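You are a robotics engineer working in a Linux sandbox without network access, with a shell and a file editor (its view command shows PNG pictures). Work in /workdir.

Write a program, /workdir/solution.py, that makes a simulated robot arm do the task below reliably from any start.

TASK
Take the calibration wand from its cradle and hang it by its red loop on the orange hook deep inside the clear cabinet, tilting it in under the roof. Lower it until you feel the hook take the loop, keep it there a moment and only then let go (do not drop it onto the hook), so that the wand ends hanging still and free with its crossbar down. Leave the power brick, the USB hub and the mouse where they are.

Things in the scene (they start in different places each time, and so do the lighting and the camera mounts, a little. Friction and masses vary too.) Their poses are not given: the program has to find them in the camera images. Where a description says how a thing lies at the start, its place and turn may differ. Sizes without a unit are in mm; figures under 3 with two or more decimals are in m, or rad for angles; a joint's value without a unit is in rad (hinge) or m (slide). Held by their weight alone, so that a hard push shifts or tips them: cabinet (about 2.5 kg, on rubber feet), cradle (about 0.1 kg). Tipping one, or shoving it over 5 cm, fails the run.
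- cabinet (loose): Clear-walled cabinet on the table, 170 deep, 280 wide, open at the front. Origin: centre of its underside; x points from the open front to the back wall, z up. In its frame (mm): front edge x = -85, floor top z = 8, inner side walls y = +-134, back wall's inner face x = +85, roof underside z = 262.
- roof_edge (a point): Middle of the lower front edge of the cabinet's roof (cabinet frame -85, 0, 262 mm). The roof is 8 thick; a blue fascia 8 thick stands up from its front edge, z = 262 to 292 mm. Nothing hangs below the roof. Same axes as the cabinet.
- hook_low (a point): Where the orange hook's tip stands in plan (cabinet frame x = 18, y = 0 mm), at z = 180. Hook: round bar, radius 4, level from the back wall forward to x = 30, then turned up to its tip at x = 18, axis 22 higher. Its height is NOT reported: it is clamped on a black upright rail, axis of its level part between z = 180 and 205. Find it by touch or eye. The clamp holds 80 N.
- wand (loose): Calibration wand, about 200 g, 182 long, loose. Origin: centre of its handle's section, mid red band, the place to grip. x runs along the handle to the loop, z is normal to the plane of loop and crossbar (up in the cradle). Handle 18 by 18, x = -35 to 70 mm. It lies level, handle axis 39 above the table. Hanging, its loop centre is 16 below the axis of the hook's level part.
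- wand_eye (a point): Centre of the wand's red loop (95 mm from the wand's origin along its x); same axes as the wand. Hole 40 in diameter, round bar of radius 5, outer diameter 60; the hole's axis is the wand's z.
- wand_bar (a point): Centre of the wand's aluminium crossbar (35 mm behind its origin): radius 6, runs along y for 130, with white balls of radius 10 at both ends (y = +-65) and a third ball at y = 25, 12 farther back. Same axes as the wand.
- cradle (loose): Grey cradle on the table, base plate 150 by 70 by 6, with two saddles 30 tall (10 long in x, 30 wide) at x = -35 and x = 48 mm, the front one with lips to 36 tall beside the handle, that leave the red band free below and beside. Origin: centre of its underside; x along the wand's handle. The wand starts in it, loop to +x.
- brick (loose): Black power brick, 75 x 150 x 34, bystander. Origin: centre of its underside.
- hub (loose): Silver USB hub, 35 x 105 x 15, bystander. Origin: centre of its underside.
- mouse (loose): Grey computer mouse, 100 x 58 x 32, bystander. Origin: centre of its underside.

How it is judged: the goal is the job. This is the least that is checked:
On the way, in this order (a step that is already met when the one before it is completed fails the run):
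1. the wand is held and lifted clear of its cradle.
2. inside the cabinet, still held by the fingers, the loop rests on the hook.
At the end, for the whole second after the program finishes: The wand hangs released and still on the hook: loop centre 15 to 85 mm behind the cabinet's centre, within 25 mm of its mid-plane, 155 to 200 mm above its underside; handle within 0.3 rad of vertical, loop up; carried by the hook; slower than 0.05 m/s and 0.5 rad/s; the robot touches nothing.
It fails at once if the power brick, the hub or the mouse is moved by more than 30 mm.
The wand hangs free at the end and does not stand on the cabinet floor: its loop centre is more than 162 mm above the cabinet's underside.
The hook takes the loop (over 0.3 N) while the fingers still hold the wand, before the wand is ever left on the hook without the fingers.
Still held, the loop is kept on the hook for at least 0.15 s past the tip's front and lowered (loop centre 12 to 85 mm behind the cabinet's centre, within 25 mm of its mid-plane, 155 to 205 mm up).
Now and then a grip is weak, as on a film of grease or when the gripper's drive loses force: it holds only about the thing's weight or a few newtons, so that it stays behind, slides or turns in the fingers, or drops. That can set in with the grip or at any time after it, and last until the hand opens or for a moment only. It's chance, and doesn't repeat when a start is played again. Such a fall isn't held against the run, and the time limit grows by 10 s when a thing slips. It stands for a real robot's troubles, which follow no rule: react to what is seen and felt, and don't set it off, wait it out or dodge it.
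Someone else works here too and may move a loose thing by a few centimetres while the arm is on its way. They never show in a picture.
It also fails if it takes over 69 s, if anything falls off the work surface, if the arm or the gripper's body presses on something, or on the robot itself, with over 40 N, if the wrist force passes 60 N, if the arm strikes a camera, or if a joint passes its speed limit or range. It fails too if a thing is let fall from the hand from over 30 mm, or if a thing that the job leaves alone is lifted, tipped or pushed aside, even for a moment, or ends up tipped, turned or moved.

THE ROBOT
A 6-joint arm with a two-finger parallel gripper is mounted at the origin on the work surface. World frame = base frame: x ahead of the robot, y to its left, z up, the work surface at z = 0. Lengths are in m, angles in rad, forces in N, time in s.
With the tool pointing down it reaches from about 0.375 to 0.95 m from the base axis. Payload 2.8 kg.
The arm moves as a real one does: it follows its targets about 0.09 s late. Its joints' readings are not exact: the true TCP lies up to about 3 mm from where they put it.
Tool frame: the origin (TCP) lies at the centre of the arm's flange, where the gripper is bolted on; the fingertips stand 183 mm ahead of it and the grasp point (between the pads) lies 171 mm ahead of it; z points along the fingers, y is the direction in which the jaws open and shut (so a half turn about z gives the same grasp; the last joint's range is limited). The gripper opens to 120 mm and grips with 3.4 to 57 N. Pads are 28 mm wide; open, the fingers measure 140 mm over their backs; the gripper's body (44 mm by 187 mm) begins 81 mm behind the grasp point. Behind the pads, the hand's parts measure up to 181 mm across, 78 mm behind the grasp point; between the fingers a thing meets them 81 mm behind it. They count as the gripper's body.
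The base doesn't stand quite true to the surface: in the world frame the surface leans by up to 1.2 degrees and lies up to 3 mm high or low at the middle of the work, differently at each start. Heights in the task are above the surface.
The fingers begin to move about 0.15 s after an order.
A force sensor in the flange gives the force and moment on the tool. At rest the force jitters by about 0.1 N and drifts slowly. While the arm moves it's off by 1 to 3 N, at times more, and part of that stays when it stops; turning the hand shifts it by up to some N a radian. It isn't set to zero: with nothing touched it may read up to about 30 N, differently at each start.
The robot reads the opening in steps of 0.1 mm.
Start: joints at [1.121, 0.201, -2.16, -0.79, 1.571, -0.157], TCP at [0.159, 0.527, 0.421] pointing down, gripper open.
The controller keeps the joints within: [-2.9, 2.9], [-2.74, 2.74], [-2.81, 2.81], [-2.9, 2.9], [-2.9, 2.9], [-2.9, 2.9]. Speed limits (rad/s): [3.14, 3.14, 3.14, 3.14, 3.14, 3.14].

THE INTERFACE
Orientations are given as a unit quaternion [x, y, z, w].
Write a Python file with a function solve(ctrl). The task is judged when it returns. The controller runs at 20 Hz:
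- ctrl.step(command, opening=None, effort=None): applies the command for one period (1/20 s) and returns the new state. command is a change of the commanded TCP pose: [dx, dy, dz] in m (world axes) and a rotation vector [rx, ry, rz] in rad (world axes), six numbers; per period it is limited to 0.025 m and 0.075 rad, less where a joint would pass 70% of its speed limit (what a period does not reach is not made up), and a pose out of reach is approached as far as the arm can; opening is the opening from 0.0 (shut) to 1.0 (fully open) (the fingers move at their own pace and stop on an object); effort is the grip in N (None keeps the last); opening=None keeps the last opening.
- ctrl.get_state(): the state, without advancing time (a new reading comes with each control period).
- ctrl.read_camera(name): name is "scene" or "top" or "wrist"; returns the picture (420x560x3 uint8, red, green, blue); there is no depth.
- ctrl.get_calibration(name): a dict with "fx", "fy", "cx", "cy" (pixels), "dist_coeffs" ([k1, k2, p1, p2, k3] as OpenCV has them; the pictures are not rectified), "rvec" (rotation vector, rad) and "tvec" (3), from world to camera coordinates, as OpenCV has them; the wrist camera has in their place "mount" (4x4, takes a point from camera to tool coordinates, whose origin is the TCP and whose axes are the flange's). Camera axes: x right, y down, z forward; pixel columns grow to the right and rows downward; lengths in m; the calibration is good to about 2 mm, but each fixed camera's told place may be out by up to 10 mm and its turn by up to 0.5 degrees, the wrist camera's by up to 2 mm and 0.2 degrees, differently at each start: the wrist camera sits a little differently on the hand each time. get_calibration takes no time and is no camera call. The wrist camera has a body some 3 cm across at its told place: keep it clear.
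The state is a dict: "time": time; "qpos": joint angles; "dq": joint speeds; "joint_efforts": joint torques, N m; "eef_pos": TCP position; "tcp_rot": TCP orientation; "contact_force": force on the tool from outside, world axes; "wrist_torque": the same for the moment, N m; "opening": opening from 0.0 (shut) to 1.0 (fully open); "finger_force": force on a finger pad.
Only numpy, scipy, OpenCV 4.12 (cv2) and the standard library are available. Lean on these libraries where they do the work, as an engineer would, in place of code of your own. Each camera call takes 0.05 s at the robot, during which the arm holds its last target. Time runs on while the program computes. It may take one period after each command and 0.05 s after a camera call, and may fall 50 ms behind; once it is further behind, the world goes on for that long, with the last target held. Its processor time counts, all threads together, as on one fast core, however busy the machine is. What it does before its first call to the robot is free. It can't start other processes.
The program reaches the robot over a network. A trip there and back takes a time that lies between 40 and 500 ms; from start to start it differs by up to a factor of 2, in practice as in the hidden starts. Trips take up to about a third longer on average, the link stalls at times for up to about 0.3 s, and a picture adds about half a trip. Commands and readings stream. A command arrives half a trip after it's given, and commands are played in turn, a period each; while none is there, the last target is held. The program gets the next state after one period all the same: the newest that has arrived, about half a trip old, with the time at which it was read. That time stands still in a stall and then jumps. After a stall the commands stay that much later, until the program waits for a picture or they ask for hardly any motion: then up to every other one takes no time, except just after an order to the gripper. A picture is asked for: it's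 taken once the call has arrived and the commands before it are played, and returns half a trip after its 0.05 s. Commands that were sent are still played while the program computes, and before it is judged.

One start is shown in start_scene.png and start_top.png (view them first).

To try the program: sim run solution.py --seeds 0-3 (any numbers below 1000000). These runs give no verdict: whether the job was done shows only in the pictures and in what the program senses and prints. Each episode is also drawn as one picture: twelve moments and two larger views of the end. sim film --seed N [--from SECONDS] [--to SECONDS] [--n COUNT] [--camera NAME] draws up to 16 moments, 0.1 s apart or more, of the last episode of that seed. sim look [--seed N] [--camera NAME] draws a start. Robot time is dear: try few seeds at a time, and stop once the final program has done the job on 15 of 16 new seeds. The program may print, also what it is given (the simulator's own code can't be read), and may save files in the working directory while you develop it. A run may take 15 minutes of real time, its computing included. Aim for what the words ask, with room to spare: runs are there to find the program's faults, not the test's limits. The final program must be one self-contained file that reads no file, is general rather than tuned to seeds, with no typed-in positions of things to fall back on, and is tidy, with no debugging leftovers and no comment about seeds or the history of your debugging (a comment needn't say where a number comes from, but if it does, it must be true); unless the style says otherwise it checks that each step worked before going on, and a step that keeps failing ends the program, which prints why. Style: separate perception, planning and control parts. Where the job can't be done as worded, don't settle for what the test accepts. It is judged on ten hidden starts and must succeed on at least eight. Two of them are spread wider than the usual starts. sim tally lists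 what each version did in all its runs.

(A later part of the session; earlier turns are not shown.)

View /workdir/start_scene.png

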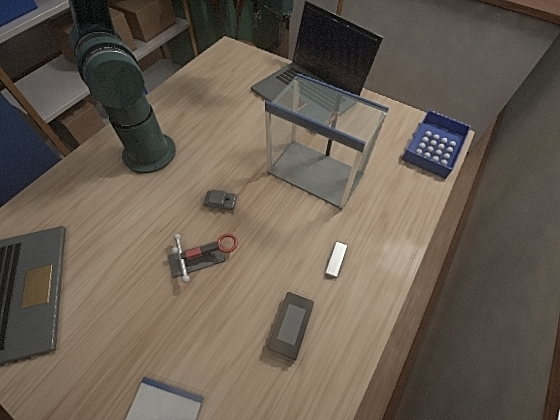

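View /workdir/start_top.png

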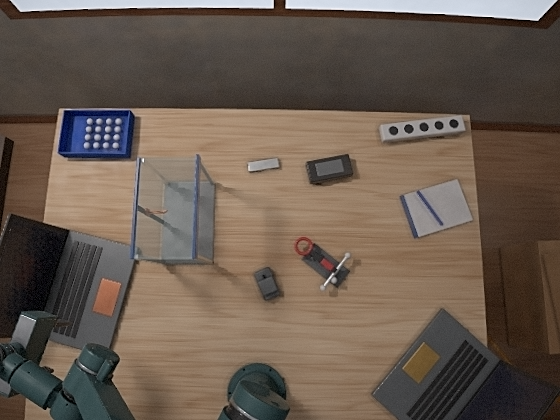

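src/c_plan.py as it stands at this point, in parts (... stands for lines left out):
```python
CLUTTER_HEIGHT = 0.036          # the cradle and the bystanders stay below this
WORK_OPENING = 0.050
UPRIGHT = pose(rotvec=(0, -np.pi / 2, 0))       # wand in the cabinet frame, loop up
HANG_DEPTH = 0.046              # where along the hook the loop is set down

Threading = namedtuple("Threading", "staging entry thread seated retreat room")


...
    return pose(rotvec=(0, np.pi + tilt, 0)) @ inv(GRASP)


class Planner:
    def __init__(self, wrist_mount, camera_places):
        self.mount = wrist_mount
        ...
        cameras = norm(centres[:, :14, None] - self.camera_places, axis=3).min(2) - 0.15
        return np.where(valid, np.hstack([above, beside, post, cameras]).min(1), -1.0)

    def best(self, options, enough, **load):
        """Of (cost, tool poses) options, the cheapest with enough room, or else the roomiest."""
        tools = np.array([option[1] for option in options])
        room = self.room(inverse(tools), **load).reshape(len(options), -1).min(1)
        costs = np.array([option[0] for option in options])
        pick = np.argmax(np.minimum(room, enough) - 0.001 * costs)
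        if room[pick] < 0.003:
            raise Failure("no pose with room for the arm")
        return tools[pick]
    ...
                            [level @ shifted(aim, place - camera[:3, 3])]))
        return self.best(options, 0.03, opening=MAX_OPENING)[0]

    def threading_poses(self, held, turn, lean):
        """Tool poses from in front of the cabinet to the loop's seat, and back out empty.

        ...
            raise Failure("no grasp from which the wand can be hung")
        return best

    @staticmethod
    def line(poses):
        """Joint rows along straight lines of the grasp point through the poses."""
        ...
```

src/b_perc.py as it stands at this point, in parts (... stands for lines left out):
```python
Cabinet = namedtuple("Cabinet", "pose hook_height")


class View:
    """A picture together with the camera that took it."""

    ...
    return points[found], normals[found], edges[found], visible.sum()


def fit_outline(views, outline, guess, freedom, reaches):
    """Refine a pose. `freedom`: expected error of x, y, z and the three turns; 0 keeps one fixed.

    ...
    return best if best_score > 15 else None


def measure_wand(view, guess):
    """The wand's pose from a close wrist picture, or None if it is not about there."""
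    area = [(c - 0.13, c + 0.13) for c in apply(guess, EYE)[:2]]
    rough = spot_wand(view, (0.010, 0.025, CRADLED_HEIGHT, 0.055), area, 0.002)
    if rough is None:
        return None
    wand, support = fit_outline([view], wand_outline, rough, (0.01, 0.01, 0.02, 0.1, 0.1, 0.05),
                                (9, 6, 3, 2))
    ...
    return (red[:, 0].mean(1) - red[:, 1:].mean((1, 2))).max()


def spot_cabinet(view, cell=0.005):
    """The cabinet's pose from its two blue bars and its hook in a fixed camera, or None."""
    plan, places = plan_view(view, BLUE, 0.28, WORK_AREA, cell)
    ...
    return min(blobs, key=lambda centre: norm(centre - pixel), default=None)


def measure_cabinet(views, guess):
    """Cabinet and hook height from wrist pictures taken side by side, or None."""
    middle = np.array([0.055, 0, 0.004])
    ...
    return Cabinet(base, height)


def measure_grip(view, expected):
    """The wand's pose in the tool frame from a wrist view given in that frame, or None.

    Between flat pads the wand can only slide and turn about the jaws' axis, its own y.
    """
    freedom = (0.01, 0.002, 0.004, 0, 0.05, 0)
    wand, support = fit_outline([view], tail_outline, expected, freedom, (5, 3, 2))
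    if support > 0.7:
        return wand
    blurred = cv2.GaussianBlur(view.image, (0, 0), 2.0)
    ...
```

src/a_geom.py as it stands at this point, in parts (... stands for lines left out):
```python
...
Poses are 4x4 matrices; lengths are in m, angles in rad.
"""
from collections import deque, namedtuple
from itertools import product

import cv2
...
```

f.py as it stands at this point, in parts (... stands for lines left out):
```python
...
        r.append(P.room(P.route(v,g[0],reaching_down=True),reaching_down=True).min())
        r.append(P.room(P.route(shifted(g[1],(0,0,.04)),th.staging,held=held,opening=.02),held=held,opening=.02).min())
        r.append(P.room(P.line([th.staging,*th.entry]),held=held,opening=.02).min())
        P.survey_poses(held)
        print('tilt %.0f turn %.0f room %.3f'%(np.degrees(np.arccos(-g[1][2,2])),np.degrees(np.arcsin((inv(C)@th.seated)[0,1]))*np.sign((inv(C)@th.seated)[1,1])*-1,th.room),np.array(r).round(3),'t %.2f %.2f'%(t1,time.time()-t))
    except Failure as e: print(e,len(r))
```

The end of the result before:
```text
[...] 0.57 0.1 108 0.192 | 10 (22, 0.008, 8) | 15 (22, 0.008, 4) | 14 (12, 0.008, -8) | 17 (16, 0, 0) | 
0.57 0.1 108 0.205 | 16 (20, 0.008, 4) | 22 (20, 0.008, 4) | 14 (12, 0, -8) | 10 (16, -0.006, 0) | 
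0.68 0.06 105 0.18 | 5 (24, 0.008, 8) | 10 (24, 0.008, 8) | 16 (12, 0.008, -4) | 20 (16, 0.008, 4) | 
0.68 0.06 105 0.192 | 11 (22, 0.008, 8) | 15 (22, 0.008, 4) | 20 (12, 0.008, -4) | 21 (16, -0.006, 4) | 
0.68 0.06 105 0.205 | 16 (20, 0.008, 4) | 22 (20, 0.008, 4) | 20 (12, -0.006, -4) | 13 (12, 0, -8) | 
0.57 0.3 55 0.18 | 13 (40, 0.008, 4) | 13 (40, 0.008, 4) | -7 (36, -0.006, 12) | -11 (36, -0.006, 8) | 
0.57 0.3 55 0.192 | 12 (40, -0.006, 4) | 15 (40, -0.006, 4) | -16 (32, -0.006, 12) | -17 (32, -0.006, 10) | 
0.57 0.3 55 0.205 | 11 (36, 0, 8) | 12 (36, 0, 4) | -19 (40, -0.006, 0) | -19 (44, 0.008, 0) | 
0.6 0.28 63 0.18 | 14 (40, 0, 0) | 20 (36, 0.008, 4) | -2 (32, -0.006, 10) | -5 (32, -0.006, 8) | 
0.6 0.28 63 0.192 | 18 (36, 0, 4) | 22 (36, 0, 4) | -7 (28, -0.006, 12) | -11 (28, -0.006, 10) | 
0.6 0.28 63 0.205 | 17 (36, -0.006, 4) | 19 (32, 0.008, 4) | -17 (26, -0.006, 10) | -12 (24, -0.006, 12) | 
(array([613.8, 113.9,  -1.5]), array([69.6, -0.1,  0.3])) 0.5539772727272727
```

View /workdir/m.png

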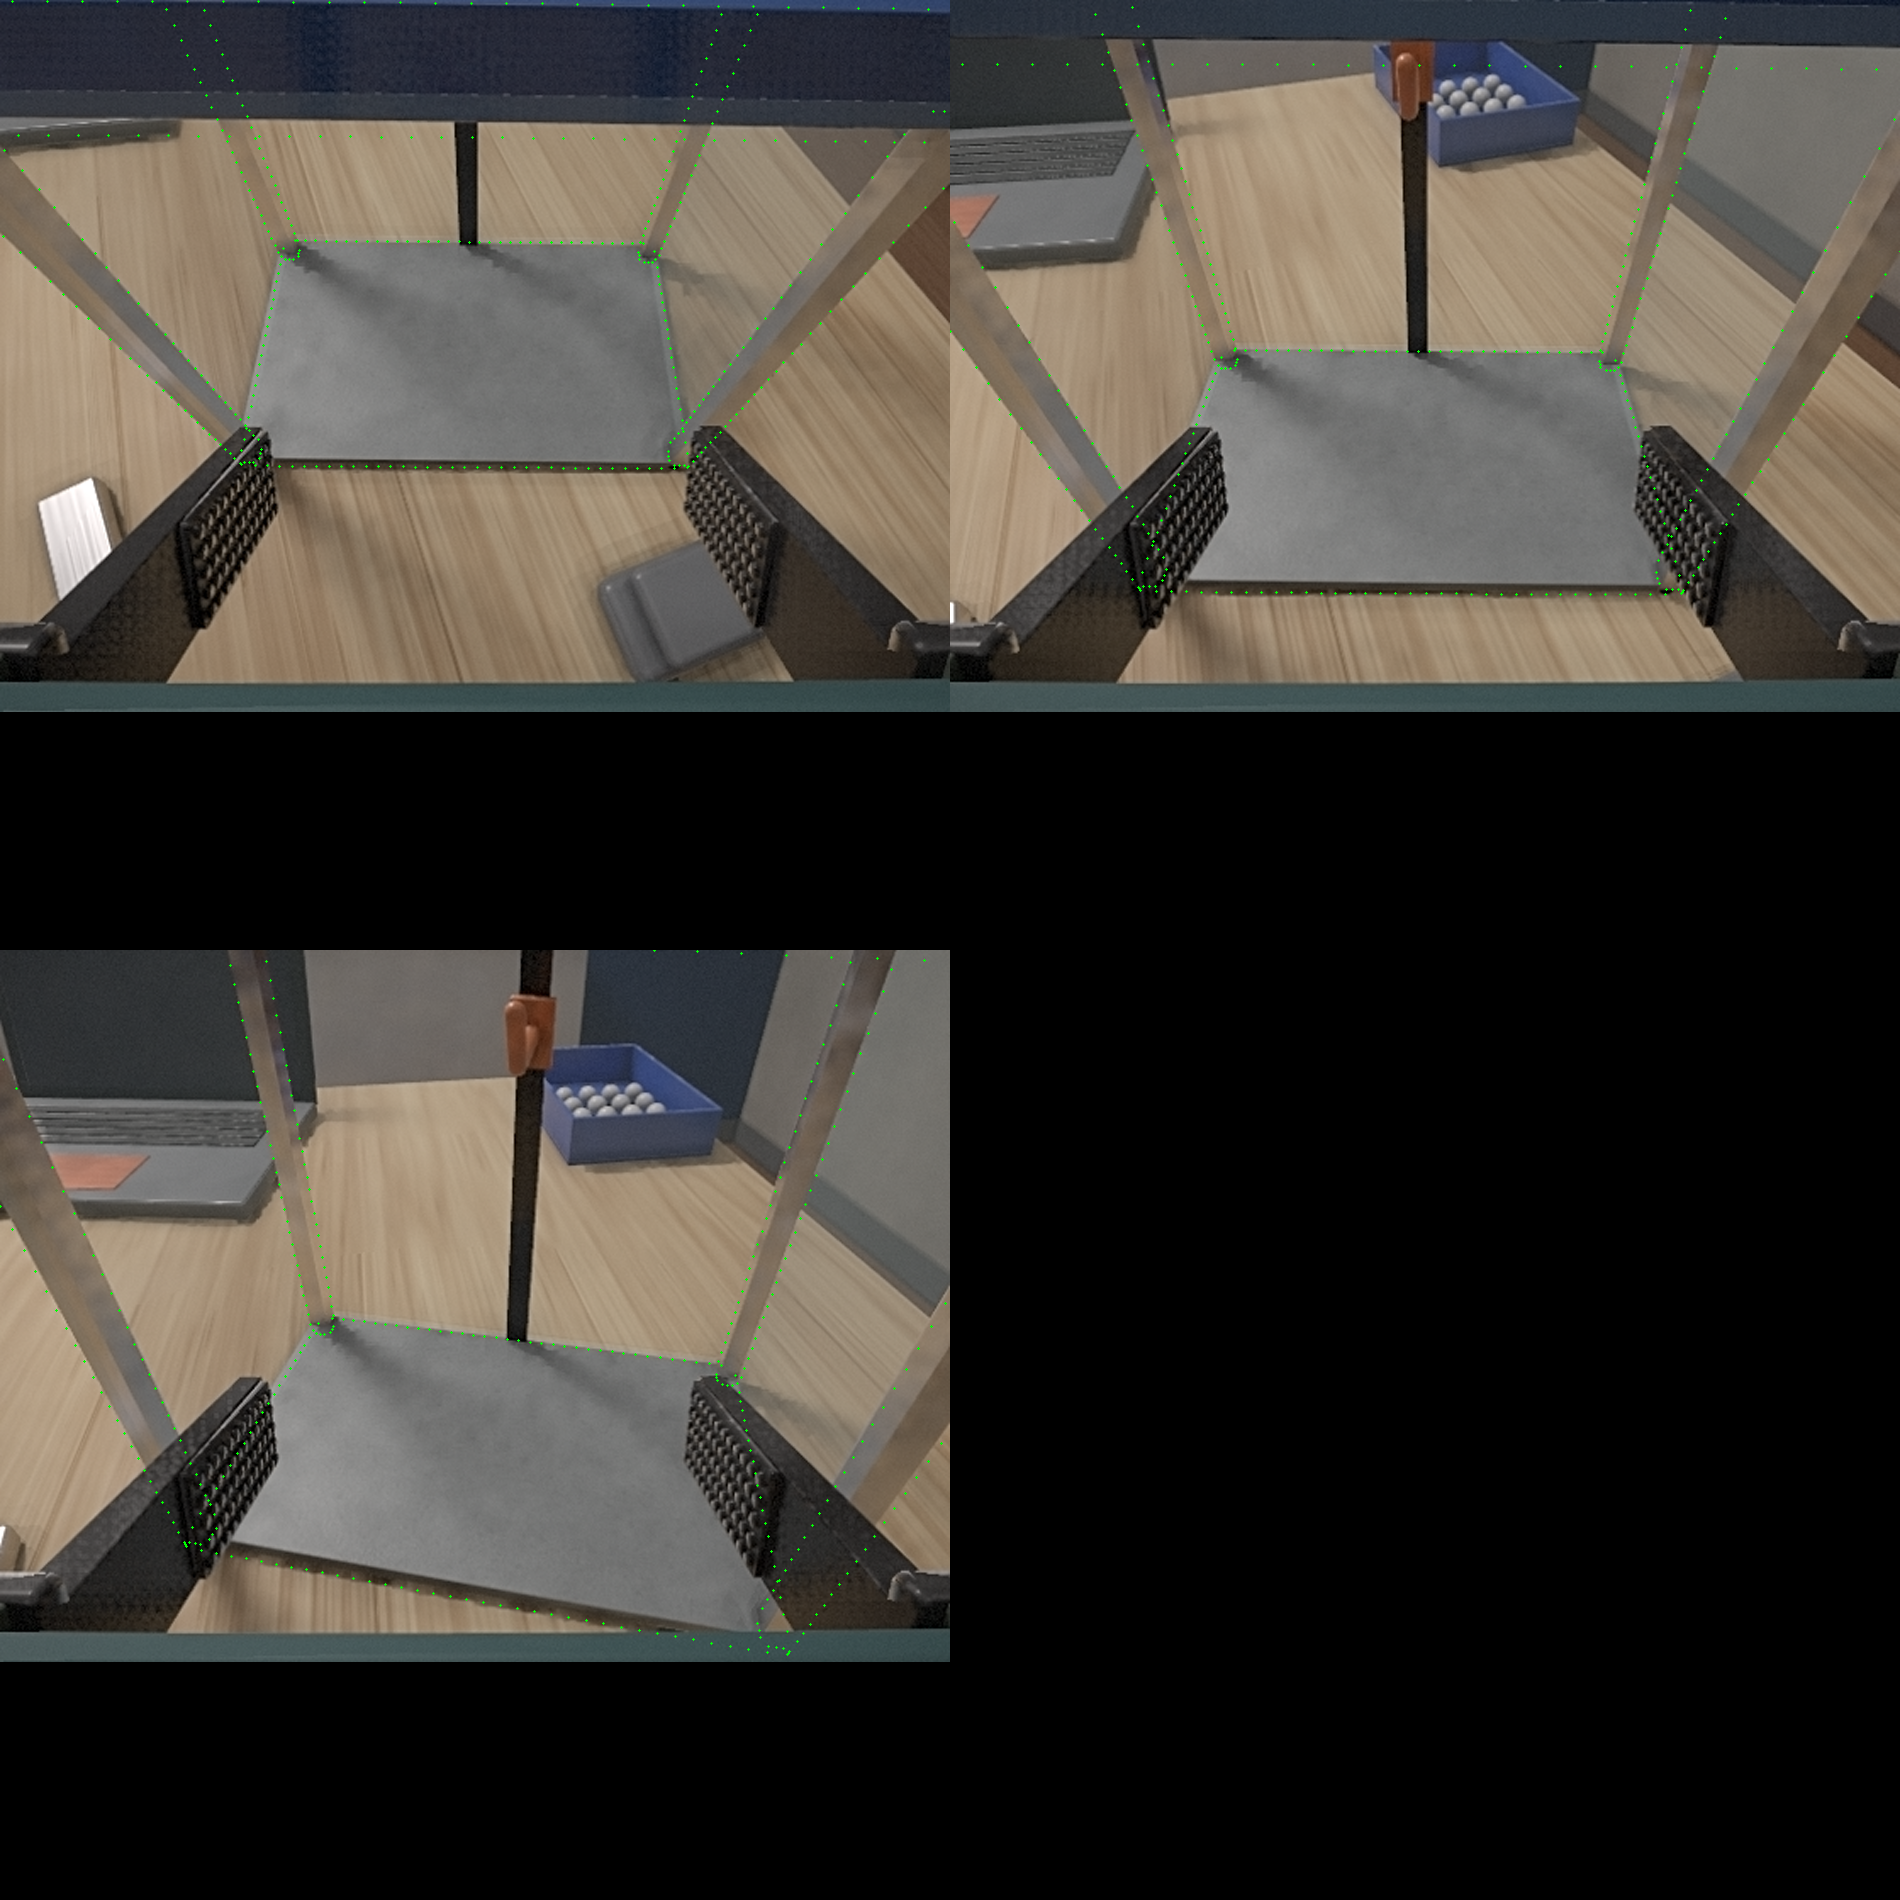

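```bash
cd /workdir; python3 - <<'E'
s=open('src/c_plan.py').read()
a=s.index("    def threading_poses");b=s.index("    @staticmethod")
s=s[:a]+'''    def wand_ways(self):
        """Candidate wand poses from in front of the cabinet to the loop's seat, with their costs.

        The wand goes in under the roof leaning forward and rights itself on the way.
        """
        hook = hook_frame(self.cabinet)
        entry = 0.212 - self.cabinet.hook_height
        ways, costs = [], []
        for turn, lean in product(np.radians((0, 4, -4, 8, -8, 11)), (0.12, 0)):
            stops = [(-0.150, entry + 0.05, 0.3), (-0.105, entry, 0.3), (-0.060, entry, 0.2),
                     (-0.012, 0.015, lean), (0.014, 0.015, lean), (0.031, 0.007, lean / 2),
                     (HANG_DEPTH, -0.003, 0), (HANG_DEPTH, -HANG_DROP, 0)]
            ways.append([hook @ pose((x, 0.3 * turn * min(x, 0), z), (0, 0, turn))
                         @ pose(rotvec=(0, forward_lean, 0)) @ UPRIGHT @ pose(-EYE)
                         for x, z, forward_lean in stops])
            costs.append(0.02 * abs(turn) - 0.01 * lean)
        return np.array(ways), np.array(costs)

    def threading(self, held, ways=None):
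        """The way onto the hook that leaves most room, for the wand as it sits in the hand."""
        ways, costs = ways or self.wand_ways()
        tools = ways @ inv(held)
        rooms = self.room(inverse(tools), opening=0.03).reshape(len(ways), -1).min(1)
        scores = np.minimum(rooms, 0.02) - costs
        way = tools[scores.argmax()]
        return Threading(way[0], way[1:4], way[4:7], way[7], rooms[scores.argmax()], scores.max())

    def way_out(self, tool, held):
        """Tool poses that leave the cabinet, rising as far as the roof allows."""
        back = -self.cabinet.pose[:3, 0]
        depth = max(0.06, apply(inv(self.cabinet.pose), grasp_point(tool))[0] + 0.15)
        options = [(abs(rise - (0.02 if held is None else 0.06)) * 50,
                    [shifted(tool, u * depth * back + (0, 0, rise * v))
                     for u, v in ((0.25, 0.05), (0.45, 0.4), (0.7, 0.8), (1, 1))])
                   for rise in (0, 0.02, 0.04, 0.06)]
        return self.best(options, 0.012, least=-0.01, held=held)

    def grasp(self, wand, support_height):
        """Tool poses before and at a grasp, if possible one from which the wand can be hung."""
        ways = self.wand_ways()
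        ways = ways[0][1::2, 5:], ways[1][1::2]
        fingertips = list(product((-0.014, 0.014), (-0.03, 0.03), (0.183,)))
        best_score, best = -np.inf, None
        for tilt, along in product(np.radians((0, 22, 24, 26, 29, 32, 35, 38, 41)), (0, 0.008, -0.005)):
            tool = wand @ pose((along, 0, 0)) @ hand_pose(tilt) @ pose((0, 0, -0.005))
            sunk = support_height + 0.003 - apply(tool, fingertips)[:, 2].min()
            tool = shifted(tool, (0, 0, max(0, sunk)))
            rooms = self.room(inverse(ways[0] @ inv(wand) @ tool), opening=0.03)
            hanging = (np.minimum(rooms.reshape(len(ways[0]), -1).min(1), 0.02) - ways[1]).max()
            for twist in (0, 0.13, -0.13, 0.3, -0.3):
                twisted = shifted(pose(rotvec=(0, 0, twist)) @ shifted(tool, -wand[:3, 3]), wand[:3, 3])
                poses = np.array([shifted(twisted, (0, 0, 0.045)), twisted])
                room = self.room(inverse(poses), reaching_down=True).min()
                score = (min(room, max(hanging, 0)) - 0.01 * abs(tilt - 0.55) - 0.2 * abs(along)
                         - 0.02 * abs(twist))
                if room > 0.004 and score > best_score:
                    best_score, best = score, poses
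                if room > -1:
                    break
        if best is None:
            raise Failure("the wand lies where the hand cannot reach it")
        return best

    def laying_down(self, held, free_at, table_height):
        """Tool poses that lay the wand on a free part of the table, drawing it out flat."""
        tilt = np.clip(tilt_of(held), 0, 0.8)
        hand = hand_pose(tilt)
        footprint = np.array([(x, y, 0) for x in np.arange(-0.14, 0.141, 0.02)
                              for y in ((-0.08, -0.04, 0, 0.04, 0.08) if x < 0 else (-0.03, 0, 0.03))])
        lowest = min(apply(hand @ held, self.wand[:, :3])[:, 2].min() - 0.010, -0.018)
        places = [pose((x, y, table_height), (0, 0, yaw_of(self.cabinet.pose) + turn))
                  for x, y, turn in product(np.arange(0.38, 0.71, 0.03), np.arange(-0.45, 0.11, 0.03),
                                            (0, -0.5))]
        margins = free_at(np.array([apply(place, footprint) for place in places])).min(1)
        options = [(-200 * min(margins[i], 0.05),
                    [places[i] @ pose((x, 0, z)) @ hand
                     for x, z in ((-0.07, 0.16), (0, 0.012 - lowest), (0, 0.012))])
                   for i in np.argsort(-margins)[:25]]
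        return self.best(options, 0.02, held=held, reaching_down=True)

'''+s[b:]
s=s.replace("HANG_DEPTH = 0.046","HANG_DEPTH = 0.040").replace('"staging entry thread seated retreat room"','"staging entry thread seated room score"')
s=s.replace("def best(self, options, enough, **load)","def best(self, options, enough, least=0.003, **load)").replace("room[pick] < 0.003","room[pick] < least")
s=s.replace('''class Planner:''','''def tilt_of(held):
    """The hand's tilt, as in hand_pose, for a wand pose in the tool frame."""
    return np.arctan2(-held[2, 0], -held[0, 0])


class Planner:''')
open('src/c_plan.py','w').write(s)
s=open('src/b_perc.py').read()
s=s.replace('''class View:''','''def hook_frame(cabinet):
    return cabinet.pose @ pose((0, 0, cabinet.hook_height))


class View:''')
s=s.replace("freedom, (5, 3, 2))\n    if support > 0.7","freedom, (7, 4, 2))\n    if support > 0.7")
s+='''
def free_table(view, cell=0.005):
    """A function giving, for an array of points, the distance to anything that is not bare wood."""
    warmth, places = plan_view(view, np.float32([1, 0, -1]), 0.01, WORK_AREA, cell)
    brightness, _ = plan_view(view, np.float32([1, 1, 1]), 0.01, WORK_AREA, cell)
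    tint = cv2.medianBlur(warmth / (brightness + 20), 3)
    wood = abs(tint / np.median(tint) - 1) < 0.55
    distance = cell * cv2.distanceTransform(np.pad(np.uint8(wood), 1), cv2.DIST_L2, 3)[1:-1, 1:-1]
    return lambda points: sample(distance, ((points - places[0, 0]) / cell)[..., 1::-1])

'''
open('src/b_perc.py','w').write(s)
E
cat > src/d_ctl.py <<'E'

# ======================================================================================
# Control: timed joint paths sent as tool increments, guarded by the force sensor
# ======================================================================================

PERIOD = 0.05
GRIP_FORCE = 50.0


class Contact(Failure):
    """The hand or the wand met something on the way."""


class Slip(Failure):
    """The wand is no longer held in a way that lets it be hung."""


class Arm:
    def __init__(self, ctrl):
        self.ctrl = ctrl
        self.calibration = {name: ctrl.get_calibration(name) for name in ("top", "scene", "wrist")}
        self.state = ctrl.get_state()
        self.target = self.tool
        self.forces = deque([self.state["contact_force"]], maxlen=40)
        self.gripping = False

    @property
    def time(self):
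        return self.state["time"]

    @property
    def tool(self):
        return pose(self.state["eef_pos"], Rotation.from_quat(self.state["tcp_rot"]).as_rotvec())

    @property
    def width(self):
        return self.state["opening"] * MAX_OPENING

    def force(self, count=4):
        return np.mean(list(self.forces)[-count:], axis=0)

    def camera_pose(self, name):
        return inv(pose(self.calibration[name]["tvec"], self.calibration[name]["rvec"]))

    def step(self, target=None, **gripper):
        target = self.target if target is None else target
        command = np.r_[target[:3, 3] - self.target[:3, 3], rotvec_of(target @ inv(self.target))]
        self.state = self.ctrl.step(command, **gripper)
        self.target = target
        self.forces.append(self.state["contact_force"])

    def hold(self, seconds):
        for _ in range(round(seconds / PERIOD)):
            self.step()

    def settle(self):
        """Wait until fresh readings show the arm at rest at its target."""
        calm = 0
        for _ in range(50):
            before = self.time
            self.step()
            near = norm(self.state["eef_pos"] - self.target[:3, 3]) < 0.008
            if not near or abs(self.state["dq"]).max() > 0.02:
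                calm = 0
            elif self.time > before:
                calm += 1
            if calm == 3:
                return

    def zero_target(self):
        """Take the pose of the resting arm as its target, which cannot be read directly."""
        self.settle()
        self.hold(0.3)
        self.target = self.tool

    def follow(self, path, speed, force_limit=20.0):
        """Run along joint rows; on an unexpected force, back off and raise Contact."""
        if not (abs(path) < JOINT_LIMITS - 0.02).all():
            raise Failure("the way leaves the arm's reach")
        tools = forward(path)
        turns = Rotation.from_matrix(tools[:, :3, :3])
        turn_speed = min(1.2, 0.15 + 3.0 * speed)
        durations = np.max([norm(np.diff(tools[:, :3, 3], axis=0), axis=1) / speed,
                            norm(np.diff((tools @ GRASP)[:, :3, 3], axis=0), axis=1) / speed,
                            (turns[1:] * turns[:-1].inv()).magnitude() / turn_speed,
                            abs(np.diff(path, axis=0)).max(1) / 1.4], axis=0)
        times = np.r_[0, np.cumsum(durations + 1e-9)]
        window = np.hanning(int((0.3 + 1.2 * speed) / PERIOD) + 1)[1:-1]
        ticks = PERIOD * np.arange(1 - len(window), np.ceil(times[-1] / PERIOD) + len(window))
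        smooth = np.column_stack([np.convolve(np.interp(ticks, times, joint), window / window.sum(), "valid")
                                  for joint in path.T])
        targets = forward(smooth)
        baseline = self.force()
        for i, target in enumerate(targets):
            self.step(target)
            if self.gripping and self.width < HANDLE_WIDTH / 2:
                raise Slip("the wand has dropped out of the fingers")
            if norm(self.force(2) - baseline) > force_limit:
                for earlier in targets[max(0, i - 16):i][::-1]:
                    self.step(earlier)
                self.settle()
                raise Contact("an unexpected force stopped the arm")

    def lower_until_touch(self, depth, speed, threshold):
        """Creep down by at most `depth`; True if something pushed back."""
        self.hold(0.2)
        baseline = self.force()[2]
        for _ in range(int(depth / speed / PERIOD)):
            self.step(shifted(self.target, (0, 0, -speed * PERIOD)))
            if self.force(2)[2] - baseline > threshold:
                break
        self.hold(0.3)
        return self.force()[2] - baseline > 0.6 * threshold, baseline

    def ease_to(self, baseline, load):
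        """Rise until the push from below has fallen to about `load`."""
        for _ in range(40):
            excess = self.force(2)[2] - baseline - load
            if excess < 0:
                break
            self.step(shifted(self.target, (0, 0, min(1e-4, 1e-5 * (1 + excess)))))

    def set_fingers(self, width, wait=True):
        self.gripping = False
        self.step(opening=width / MAX_OPENING, effort=GRIP_FORCE)
        for _ in range(50 if wait else 0):
            if abs(self.width - width) < 0.004:
                return
            self.step()
        if wait:
            raise Failure("the fingers do not open")

    def grip(self):
        """Shut the fingers; True if they stop on something as wide as the handle."""
        start = self.width
        self.step(opening=0.0, effort=GRIP_FORCE)
        readings = deque(maxlen=5)
        for _ in range(50):
            before = self.time
            self.step()
            if self.time > before:
                readings.append(self.width)
            if len(readings) == 5 and readings[0] < start - 0.005 and np.ptp(readings) < 0.0003:
                break
        self.gripping = abs(self.width - HANDLE_WIDTH) < 0.005
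        return self.gripping

    def view(self, name, in_tool_frame=False):
        image = self.ctrl.read_camera(name)
        self.state = self.ctrl.get_state()
        calibration = self.calibration[name]
        if name != "wrist":
            return View(image, calibration, self.camera_pose(name))
        return View(image, calibration, (np.eye(4) if in_tool_frame else self.tool) @ calibration["mount"])

E
cat > src/e_task.py <<'E'

# ======================================================================================
# The task
# ======================================================================================

FAST, CARRY, NEAR, FINE = 0.40, 0.25, 0.08, 0.025       # speeds, m/s
TIME_LIMIT = 69.0


def differs(a, b, distance, angle):
    change = inv(a) @ b
    return norm(change[:3, 3]) > distance or norm(rotvec_of(change)) > angle


class Job:
    def __init__(self, ctrl):
        self.arm = Arm(ctrl)
        self.planner = Planner(self.arm.calibration["wrist"]["mount"],
                               [self.arm.camera_pose(name)[:3, 3] for name in ("top", "scene")])
        self.sightings = {}         # the cabinet as each fixed camera saw it at the last survey
        self.wand = None            # last known pose of the wand lying free
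        self.held = None            # its pose in the tool frame while it is gripped
        self.table_height = None
        self.overview = None

    def say(self, text):
        print(f"{self.arm.time:5.1f} s  {text}")

    def travel(self, goal, speed, **load):
        self.arm.follow(self.planner.route(self.arm.target, goal, held=self.held, **load), speed)
        self.arm.settle()

    def slide(self, poses, speed, force_limit=20.0):
        self.arm.follow(self.planner.line([self.arm.target, *poses]), speed, force_limit)

    # ---- finding things ----

    def first_look(self):
        self.overview = self.arm.view("top")
        cabinet = spot_cabinet(self.overview)
        if cabinet is None:
            cabinet = spot_cabinet(self.arm.view("scene"))
        if cabinet is None:
            raise Failure("the cabinet is not to be seen")
        self.planner.cabinet = Cabinet(cabinet, np.mean(HOOK_HEIGHTS))
        self.wand = spot_wand(self.overview, [CRADLED_HEIGHT])
        self.arm.zero_target()

    def cabinet_moved(self):
        """Whether the fixed cameras see the cabinet elsewhere; if so, the estimate follows it."""
        moves = []
        for name, before in self.sightings.items():
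            now = spot_cabinet(self.arm.view(name))
            if now is not None:
                if not differs(before, now, 0.005, 0.025):
                    return False
                moves.append(now @ inv(before))
        if moves:
            self.say("the cabinet has moved")
            self.planner.cabinet = self.planner.cabinet._replace(pose=moves[0] @ self.planner.cabinet.pose)
        return bool(moves)

    def survey(self):
        """Measure the cabinet and the height of its hook with the wrist camera."""
        opening = MAX_OPENING if self.held is None else HANDLE_WIDTH
        for _ in range(3):
            first, second = self.planner.survey_poses(self.held)
            self.travel(first, FAST if self.held is None else CARRY, opening=opening)
            sightings = {name: spot_cabinet(self.arm.view(name)) for name in ("top", "scene")}
            self.sightings = {name: T for name, T in sightings.items() if T is not None}
            rough = next(iter(self.sightings.values()), self.planner.cabinet.pose)
            self.planner.cabinet = self.planner.cabinet._replace(pose=rough)
            views = [self.arm.view("wrist")]
            self.travel(second, CARRY, opening=opening)
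            views.append(self.arm.view("wrist"))
            cabinet = measure_cabinet(views, rough)
            if not self.cabinet_moved() and cabinet is not None:
                self.planner.cabinet = cabinet
                self.say(f"hook found {1000 * cabinet.hook_height:.0f} mm up")
                return
        raise Failure("the hook could not be measured")

    def spot_loose_wand(self):
        for name in ("top", "scene"):
            wand = spot_wand(self.arm.view(name), [0.010, CRADLED_HEIGHT])
            if wand is not None:
                return wand
        return None

    def find_wand(self):
        """Measure the lying wand from close by."""
        for attempt in range(4):
            if self.wand is None:
                self.wand = self.spot_loose_wand()
            if self.wand is None:
                self.travel(self.planner.aside_pose(attempt), FAST)
                continue
            self.travel(self.planner.wand_view_pose(self.wand), FAST, opening=MAX_OPENING)
            self.wand = measure_wand(self.arm.view("wrist"), self.wand)
            if self.wand is not None:
                return
        raise Failure("the wand is not to be seen")

    def check_grip(self):
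        """Look at the wand in the hand; True if it has shifted since the last look."""
        seen = measure_grip(self.arm.view("wrist", in_tool_frame=True), self.held)
        if seen is None or self.arm.width < HANDLE_WIDTH / 2:
            raise Slip("the wand is not where the fingers should have it")
        if not differs(self.held, seen, 0.002, 0.04):
            return False
        change = inv(self.held) @ seen
        self.say(f"the wand has slipped by {1000 * norm(change[:3, 3]):.0f} mm"
                 f" and {norm(rotvec_of(change)):.2f} rad")
        self.held = seen
        return True

    # ---- the steps of the job ----

    def pick_up(self):
        """Grip the wand by its band and lift it clear; False if that has to be tried again."""
        arm = self.arm
        arm.set_fingers(MAX_OPENING, wait=False)
        self.find_wand()
        if self.table_height is None:
            self.table_height = self.wand[2, 3] - CRADLED_HEIGHT
        underside = self.wand[2, 3] - HANDLE_WIDTH / 2
        above, grasp = self.planner.grasp(self.wand, min(underside, self.table_height + 0.010))
        arm.set_fingers(WORK_OPENING, wait=False)
        self.travel(above, CARRY, reaching_down=True)
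        wand, support = fit_outline([arm.view("wrist")], tail_outline, self.wand,
                                    (0.005, 0.005, 0.002, 0, 0, 0.02), (6, 3, 2))
        if support < 0.5 or differs(wand, self.wand, 0.004, 0.04):
            self.say("the wand has moved")
            return False
        self.slide([shifted(grasp, (0, 0, 0.012))], NEAR, 10.0)
        self.slide([grasp], FINE, 8.0)
        arm.settle()
        if arm.grip():
            lying = inv(arm.tool) @ self.wand
            aligned = inv(hand_pose(tilt_of(lying)))
            aligned[:3, 3] = lying[0, 3], 0, lying[2, 3]
            self.held, _ = fit_outline([arm.view("wrist", in_tool_frame=True)], tail_outline, aligned,
                                       (0.003, 0.003, 0.002, 0, 0, 0), (8, 4, 2))
            if self.lift(grasp):
                self.say("wand lifted")
                return True
        self.say("the grip did not hold; gripping again")
        self.held = None
        arm.set_fingers(WORK_OPENING)
        self.slide([above], NEAR)
        return False

    def lift(self, grasp):
        """Lift the gripped wand; if it does not come along, go back down and return False."""
        try:
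            self.slide([shifted(grasp, (0, 0, 0.025))], NEAR)
            self.arm.settle()
            if not self.check_grip():
                return True
        except Slip:
            pass
        if self.arm.width > HANDLE_WIDTH / 2:
            with suppress(Contact, Slip):
                self.slide([shifted(grasp, (0, 0, 0.002))], FINE, 8.0)
        return False

    def plan_threading(self):
        way = self.planner.threading(self.held)
        if way.room < 0.004:
            raise Slip("there is no room to hang the wand as it sits in the hand")
        return way

    def bring_to_hook(self):
        """Tilt the wand in under the roof and stop with its loop just before the hook's tip."""
        for _ in range(4):
            self.leave_cabinet()
            self.travel(self.plan_threading().staging, CARRY, opening=HANDLE_WIDTH)
            if self.check_grip():
                continue
            if self.cabinet_moved():
                self.survey()
                continue
            self.slide(self.plan_threading().entry, NEAR, 8.0)
            self.arm.settle()
            if self.cabinet_moved():
                self.leave_cabinet()
                self.survey()
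                continue
            for _ in range(2):
                if not self.check_grip():
                    return
                self.slide(self.plan_threading().entry[-1:], FINE, 8.0)
                self.arm.settle()
            break
        raise Slip("the wand does not stay put in the hand")

    def loop_offset(self):
        """The held loop's centre relative to its seat on the hook, in the cabinet's axes."""
        eye = apply(inv(hook_frame(self.planner.cabinet)) @ self.arm.tool @ self.held, EYE)
        return eye - (HANG_DEPTH, 0, -HANG_DROP)

    def seat_on_hook(self):
        """Pass the loop over the tip and lower it until the hook takes it."""
        arm = self.arm
        self.slide(self.plan_threading().thread, FINE, 6.0)
        arm.settle()
        self.check_grip()
        for _ in range(3):
            if self.loop_offset()[2] < -0.006:
                break
            self.slide([shifted(self.plan_threading().seated, (0, 0, 0.005))], FINE, 8.0)
            felt, baseline = arm.lower_until_touch(0.010, 0.004, 2.5)
            arm.ease_to(baseline, 3.0)
            arm.hold(0.4)
            load = arm.force()[2] - baseline
            slipped = self.check_grip()
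            offset = self.loop_offset()
            upright = (arm.tool @ self.held)[2, 0] > np.cos(0.05)
            if (felt or slipped) and upright and abs(offset[2]) < 0.004 and abs(offset[0]) < 0.008:
                self.say(f"the hook has taken the loop ({load:.1f} N)")
                return
        self.back_off_hook()
        raise Contact("the hook did not take the loop")

    def back_off_hook(self):
        """Take the loop back over the hook's tip, if it is on the hook."""
        offset = self.loop_offset()
        if offset[0] > -0.035 and offset[2] > -0.006:
            way = self.planner.threading(self.held)
            depths = apply(inv(self.planner.cabinet.pose), (way.thread @ self.held @ pose(EYE))[:, :3, 3])[:, 0]
            passed = way.thread[depths < offset[0] + HANG_DEPTH + 0.003]
            self.slide([*passed[::-1], way.entry[-1]], FINE, 10.0)

    def leave_cabinet(self):
        x, y, z = apply(inv(self.planner.cabinet.pose), grasp_point(self.arm.target))
        if x > -0.12 and abs(y) < 0.14 and z < 0.26 and self.inside:
            self.slide(self.planner.way_out(self.arm.target, self.held), NEAR, 12.0)

    def let_go(self):
        """Open the fingers, draw back and watch the wand until it hangs still."""
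        hanging = self.arm.tool @ self.held
        self.held = None
        self.arm.set_fingers(WORK_OPENING)
        self.leave_cabinet()
        self.arm.settle()
        places = deque(maxlen=6)
        while True:
            wand, support = fit_outline([self.arm.view("wrist")], tail_outline, hanging,
                                        (0.005, 0.01, 0.01, 0, 0, 0.02), (12, 6, 3, 2))
            if support < 0.4 or abs(wand[2, 3] - hanging[2, 3]) > 0.006:
                raise Failure("the wand is not seen hanging on the hook")
            places.append(apply(wand, BALLS[:2]))
            swing = norm(np.ptp(places, axis=0), axis=1).max()
            if len(places) == places.maxlen and swing < 0.006:
                self.say(f"the wand hangs still (it moves by {1000 * swing:.1f} mm)")
                return
            if self.arm.time > TIME_LIMIT - 2 and len(places) == places.maxlen:
                raise Failure("the wand hangs on the hook but is still swinging")

    def give_up_grip(self):
        """After a slip: lay the wand on the table if it is still in the hand, and stand clear."""
        arm = self.arm
        with suppress(Contact, Slip):
            if arm.width > HANDLE_WIDTH / 2:
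                self.leave_cabinet()
                above, low, down = self.planner.laying_down(self.held, free_table(self.overview),
                                                            self.table_height)
                self.travel(above, CARRY, opening=HANDLE_WIDTH)
                self.slide([low], NEAR, 8.0)
                arm.lower_until_touch(low[2, 3] - down[2, 3], 0.015, 3.0)
        self.wand = arm.tool @ self.held if arm.width > HANDLE_WIDTH / 2 else None
        self.held = None
        arm.set_fingers(WORK_OPENING)
        self.leave_cabinet()

    def run(self):
        self.first_look()
        self.survey()
        for _ in range(6):
            try:
                if self.held is None and not self.pick_up():
                    continue
                self.bring_to_hook()
                self.seat_on_hook()
                break
            except Slip as slip:
                self.say(f"{slip}; taking it anew")
                self.give_up_grip()
            except Contact as contact:
                self.say(f"{contact}; measuring anew")
                if self.held is not None:
                    self.check_grip()
                    self.back_off_hook()
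                self.leave_cabinet()
                self.survey()
        else:
            raise Failure("too many attempts have gone wrong")
        self.let_go()


def solve(ctrl):
    job = Job(ctrl)
    try:
        job.run()
    except Failure as failure:
        job.say(f"stopped: {failure}")
E
sed -i 's/^from itertools import product/from contextlib import suppress\nfrom itertools import product/' src/a_geom.py
python3 - <<'E'
s=open('/workdir/src/e_task.py').read()
s=s.replace('''        x, y, z = apply(inv(self.planner.cabinet.pose), grasp_point(self.arm.target))
        if x > -0.12 and abs(y) < 0.14 and z < 0.26 and self.inside:
            self.slide(self.planner.way_out(self.arm.target, self.held), NEAR, 12.0)
''','''        if self.inside:
            self.slide(self.planner.way_out(self.arm.target, self.held), NEAR, 12.0)
            self.inside = False
''').replace("            self.slide(self.plan_threading().entry, NEAR, 8.0)","            self.inside = True\n            self.slide(self.plan_threading().entry, NEAR, 8.0)").replace("        self.table_height = None\n","        self.inside = False         # whether the hand is on its way in or in the cabinet\n        self.table_height = None\n")
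open('/workdir/src/e_task.py','w').write(s)
s=open('/workdir/src/c_plan.py').read()
s=s.replace('''    def wand_ways''','''    def aside_pose(self):
        """A pose high up and off to the side, from which the arm hides little of the table."""
        centre = self.cabinet.pose[:3, 3]
        return pose((*centre[:2] + 0.1 * self.cabinet.pose[:2, 0], 0.42), (0, 0, yaw_of(self.cabinet.pose) + 0.5)) @ hand_pose(0)

    def wand_ways''')
open('/workdir/src/c_plan.py','w').write(s)
E
sed -i 's/aside_pose(attempt)/aside_pose()/; s/for attempt in range(4)/for _ in range(4)/' src/e_task.py
cat > rec.py <<'E'

import pickle as _pk, time as _t, traceback as _tb
_solve = solve
class _Rec:
    def __init__(s, c): s.c=c; s.log=[]; s.shots=[]; s.cal={n:c.get_calibration(n) for n in ('top','scene','wrist')}
    def step(s, cmd, **k):
        st=s.c.step(cmd, **k); s.log.append((st,cmd,k)); return st
    def get_state(s): return s.c.get_state()
    def get_calibration(s,n): return s.c.get_calibration(n)
    def read_camera(s,n):
        im=s.c.read_camera(n); s.shots.append((n,im,s.c.get_state())); return im
_calls=[]
def _wrap(name):
    f=globals()[name]
    def g(*a,**k):
        r=f(*a,**k); _calls.append((name,len(_R.shots)-1,[x for x in a if isinstance(x,np.ndarray)],tuple(r) if isinstance(r,tuple) else r)); return r
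    globals()[name]=g
for _n in ('spot_cabinet','measure_cabinet','measure_wand','measure_grip','spot_wand','fit_outline'): _wrap(_n)
def solve(ctrl):
    global _R
    _R=_Rec(ctrl)
    try: _solve(_R)
    except Exception: print(_tb.format_exc())
    name='d/r_%.0f.pk'%(_R.cal['top']['fx']*1000)
    print(name); _pk.dump((_R.cal,_R.shots,_R.log,_calls),open(name,'wb'))
E
cat > build.sh <<'E'
cat src/[a-z]_*.py > solution.py; cat solution.py rec.py > trial.py
E
sh build.sh
sed -i 's/P.survey_poses(held)/P.survey_poses(held);P.way_out(th.seated,None);r.append(P.room(P.line([th.seated,*P.way_out(th.seated,None)])).min());P.route(th.staging,P.aside_pose())/' f.py; OMP_NUM_THREADS=1 python3 f.py
```

```text
0.62 0.14 57 0.180|0.57 -0.12 57| tilt 29 turn 8 room 0.009 [0.032 0.032 0.01  0.008 0.008 0.009] t 0.03 0.11
0.64 0.21 102 0.200|0.37 -0.14 -6| tilt 22 turn -4 room 0.016 [0.032 0.032 0.117 0.03  0.017 0.016] t 0.04 0.15
0.64 0.11 98 0.194|0.44 -0.26 -7| tilt 22 turn 8 room 0.013 [0.032 0.032 0.117 0.03  0.019 0.013] t 0.03 0.12
0.52 0.24 87 0.195|0.47 -0.10 98| tilt 32 turn -0 room 0.027 [0.032 0.031 0.084 0.029 0.02  0.031] t 0.03 0.12
0.63 0.23 89 0.190|0.40 -0.18 48| tilt 32 turn -0 room 0.027 [0.032 0.032 0.108 0.029 0.018 0.027] t 0.03 0.11
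0.56 0.19 99 0.203|0.46 -0.22 25| tilt 22 turn -4 room 0.017 [0.032 0.032 0.117 0.03  0.014 0.017] t 0.03 0.15
0.61 0.15 75 0.202|0.43 -0.21 -1| tilt 32 turn 0 room 0.022 [0.032 0.032 0.108 0.029 0.015 0.031] t 0.03 0.10
0.66 0.27 67 0.202|0.38 -0.29 7| tilt 35 turn 0 room 0.020 [0.032 0.032 0.105 0.029 0.015 0.03 ] t 0.03 0.10
0.58 0.27 67 0.181|0.47 -0.32 -0| tilt 38 turn -0 room 0.019 [0.032 0.032 0.101 0.029 0.008 0.019] t 0.03 0.10
0.61 0.14 89 0.185|0.61 -0.28 2| tilt 29 turn 0 room 0.022 [0.032 0.032 0.111 0.03  0.013 0.022] t 0.03 0.12
0.62 0.30 77 0.204|0.49 -0.26 58| tilt 32 turn 0 room 0.021 [0.032 0.032 0.108 0.029 0.013 0.031] t 0.03 0.10
0.70 0.31 78 0.199|0.49 -0.23 76| tilt 32 turn 0 room 0.024 [0.032 0.032 0.108 0.029 0.018 0.031] t 0.03 0.10
0.58 0.25 91 0.203|0.40 -0.18 92| tilt 32 turn 0 room 0.021 [0.032 0.032 0.052 0.029 0.014 0.031] t 0.03 0.11
0.69 0.07 98 0.205|0.61 -0.34 97| tilt 22 turn 4 room 0.017 [0.032 0.032 0.117 0.03  0.013 0.017] t 0.03 0.11
0.68 0.28 79 0.186|0.57 -0.12 19| tilt 32 turn 0 room 0.023 [0.032 0.032 0.108 0.029 0.014 0.023] t 0.03 0.10
0.60 0.18 102 0.181|0.55 -0.21 -7| tilt 26 turn -4 room 0.006 [0.032 0.032 0.114 0.03  0.009 0.006] t 0.04 0.13
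0.64 0.07 93 0.193|0.60 -0.36 83| tilt 22 turn 8 room 0.013 [0.032 0.032 0.105 0.03  0.019 0.013] t 0.03 0.14
0.50 0.16 77 0.204|0.51 -0.31 17| tilt 32 turn 0 room 0.021 [0.032 0.032 0.108 0.029 0.013 0.031] t 0.03 0.12
0.68 0.13 61 0.187|0.52 -0.22 79| tilt 32 turn 0 room 0.020 [0.032 0.032 0.108 0.029 0.015 0.02 ] t 0.03 0.11
0.61 0.14 76 0.200|0.53 -0.11 31| tilt 32 turn -0 room 0.023 [0.032 0.032 0.048 0.029 0.017 0.031] t 0.03 0.11
0.61 0.22 97 0.184|0.47 -0.13 -5| tilt 29 turn -0 room 0.018 [0.032 0.032 0.111 0.03  0.012 0.017] t 0.04 0.13
0.66 0.17 96 0.180|0.46 -0.36 62| tilt 26 turn -4 room 0.016 [0.032 0.032 0.114 0.03  0.008 0.016] t 0.03 0.11
0.55 0.25 102 0.183|0.59 -0.36 32| tilt 26 turn -4 room 0.017 [0.032 0.032 0.114 0.03  0.011 0.017] t 0.03 0.14
0.58 0.19 104 0.199|0.45 -0.30 85| tilt 22 turn 8 room 0.013 [0.032 0.032 0.117 0.03  0.018 0.013] t 0.03 0.16
0.68 0.20 72 0.205|0.45 -0.33 87| tilt 32 turn 0 room 0.020 [0.032 0.032 0.108 0.029 0.012 0.031] t 0.03 0.10
0.66 0.24 103 0.203|0.56 -0.14 17| tilt 22 turn -4 room 0.019 [0.032 0.032 0.117 0.03  0.014 0.019] t 0.03 0.14
0.52 0.24 91 0.184|0.47 -0.13 52| tilt 32 turn -0 room 0.021 [0.032 0.031 0.105 0.029 0.012 0.021] t 0.03 0.12
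0.61 0.12 81 0.193|0.39 -0.11 53| tilt 29 turn 0 room 0.030 [0.032 0.032 0.025 0.024 0.02  0.03 ] t 0.03 0.13
0.49 0.26 104 0.195|0.45 -0.33 64| tilt 24 turn -4 room 0.020 [0.032 0.032 0.115 0.03  0.02  0.02 ] t 0.03 0.15
0.53 0.21 85 0.204|0.39 -0.24 72| tilt 32 turn 0 room 0.021 [0.032 0.032 0.092 0.029 0.013 0.031] t 0.03 0.11
0.53 0.17 58 0.198|0.39 -0.27 86| tilt 35 turn -0 room 0.023 [0.02  0.02  0.079 0.024 0.019 0.021] t 0.03 0.20
0.59 0.30 93 0.203|0.40 -0.36 -2| tilt 32 turn 0 room 0.021 [0.032 0.032 0.108 0.029 0.014 0.031] t 0.03 0.10
0.67 0.23 80 0.184|0.54 -0.29 68| tilt 32 turn 0 room 0.021 [0.032 0.032 0.108 0.029 0.012 0.021] t 0.03 0.10
0.59 0.20 94 0.182|0.51 -0.32 79| tilt 29 turn -0 room 0.019 [0.032 0.032 0.111 0.03  0.01  0.019] t 0.03 0.14
0.59 0.32 64 0.204|0.57 -0.25 79| tilt 35 turn 4 room 0.018 [0.032 0.032 0.105 0.029 0.013 0.022] t 0.03 0.12
0.62 0.23 101 0.182|0.58 -0.27 26| tilt 26 turn 0 room 0.017 [0.032 0.032 0.114 0.03  0.01  0.017] t 0.03 0.12
0.70 0.27 79 0.191|0.59 -0.36 68| tilt 32 turn 0 room 0.028 [0.032 0.032 0.108 0.029 0.019 0.028] t 0.03 0.10
0.66 0.27 71 0.200|0.43 -0.28 36| tilt 32 turn -0 room 0.023 [0.032 0.032 0.108 0.029 0.017 0.023] t 0.03 0.11
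0.60 0.10 75 0.180|0.56 -0.14 5| tilt 32 turn 0 room 0.025 [0.032 0.029 0.029 0.029 0.008 0.025] t 0.03 0.10
0.64 0.28 104 0.201|0.48 -0.11 97| tilt 24 turn 0 room 0.019 [0.032 0.031 0.111 0.03  0.016 0.019] t 0.03 0.13
0.60 0.26 101 0.192|0.59 -0.18 22| tilt 26 turn -0 room 0.020 [0.032 0.032 0.114 0.03  0.02  0.02 ] t 0.03 0.12
0.65 0.21 60 0.190|0.39 -0.25 37| tilt 38 turn 0 room 0.020 [0.032 0.032 0.101 0.029 0.017 0.027] t 0.03 0.11
0.58 0.22 61 0.203|0.54 -0.15 89| tilt 32 turn 4 room 0.021 [0.019 0.032 0.096 0.029 0.014 0.022] t 0.03 0.19
0.61 0.08 91 0.194|0.58 -0.23 79| tilt 24 turn -4 room 0.012 [0.032 0.032 0.044 0.03  0.02  0.012] t 0.03 0.14
0.70 0.16 64 0.190|0.56 -0.26 55| tilt 32 turn -0 room 0.020 [0.032 0.032 0.108 0.029 0.018 0.02 ] t 0.03 0.10
0.52 0.25 69 0.185|0.59 -0.22 43| tilt 35 turn 0 room 0.021 [0.024 0.024 0.105 0.029 0.013 0.021] t 0.03 0.12
0.68 0.09 90 0.188|0.41 -0.19 30| tilt 24 turn -4 room 0.018 [0.032 0.031 0.082 0.03  0.016 0.018] t 0.03 0.12
0.56 0.31 65 0.193|0.38 -0.33 87| tilt 38 turn 4 room 0.021 [0.032 0.032 0.09  0.029 0.02  0.022] t 0.03 0.21
0.66 0.21 66 0.194|0.37 -0.18 69| tilt 35 turn -0 room 0.026 [0.032 0.032 0.073 0.029 0.02  0.031] t 0.03 0.10
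0.63 0.22 59 0.186|0.51 -0.27 99| tilt 38 turn 0 room 0.019 [0.032 0.032 0.101 0.029 0.013 0.019] t 0.03 0.11
0.68 0.11 84 0.197|0.40 -0.29 69| tilt 32 turn -0 room 0.021 [0.032 0.032 0.108 0.029 0.02  0.021] t 0.03 0.11
0.68 0.16 67 0.201|0.52 -0.25 18| tilt 32 turn -0 room 0.023 [0.032 0.032 0.108 0.029 0.017 0.031] t 0.03 0.10
0.51 0.07 84 0.185|0.61 -0.35 40| tilt 24 turn -4 room 0.014 [0.032 0.032 0.115 0.03  0.013 0.014] t 0.03 0.15
0.57 0.13 92 0.196|0.55 -0.36 29| tilt 22 turn -4 room 0.018 [0.032 0.032 0.117 0.03  0.02  0.018] t 0.03 0.13
0.60 0.18 57 0.185|0.61 -0.33 84| tilt 38 turn 0 room 0.022 [0.025 0.032 0.101 0.029 0.012 0.022] t 0.03 0.18
0.66 0.17 78 0.201|0.54 -0.15 73| tilt 32 turn 0 room 0.023 [0.032 0.031 0.074 0.029 0.017 0.031] t 0.03 0.10
0.64 0.30 96 0.184|0.56 -0.36 37| tilt 32 turn -0 room 0.022 [0.032 0.032 0.108 0.029 0.012 0.022] t 0.03 0.11
0.57 0.12 102 0.182|0.37 -0.29 99| tilt 24 turn 8 room 0.007 [0.032 0.032 0.047 0.03  0.01  0.007] t 0.03 0.15
0.55 0.28 64 0.195|0.61 -0.18 98| tilt 38 turn -0 room 0.020 [0.014 0.02  0.101 0.029 0.02  0.021] t 0.03 0.10
0.61 0.32 97 0.199|0.59 -0.20 29| tilt 32 turn -0 room 0.024 [0.032 0.032 0.108 0.029 0.018 0.031] t 0.03 0.11
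```

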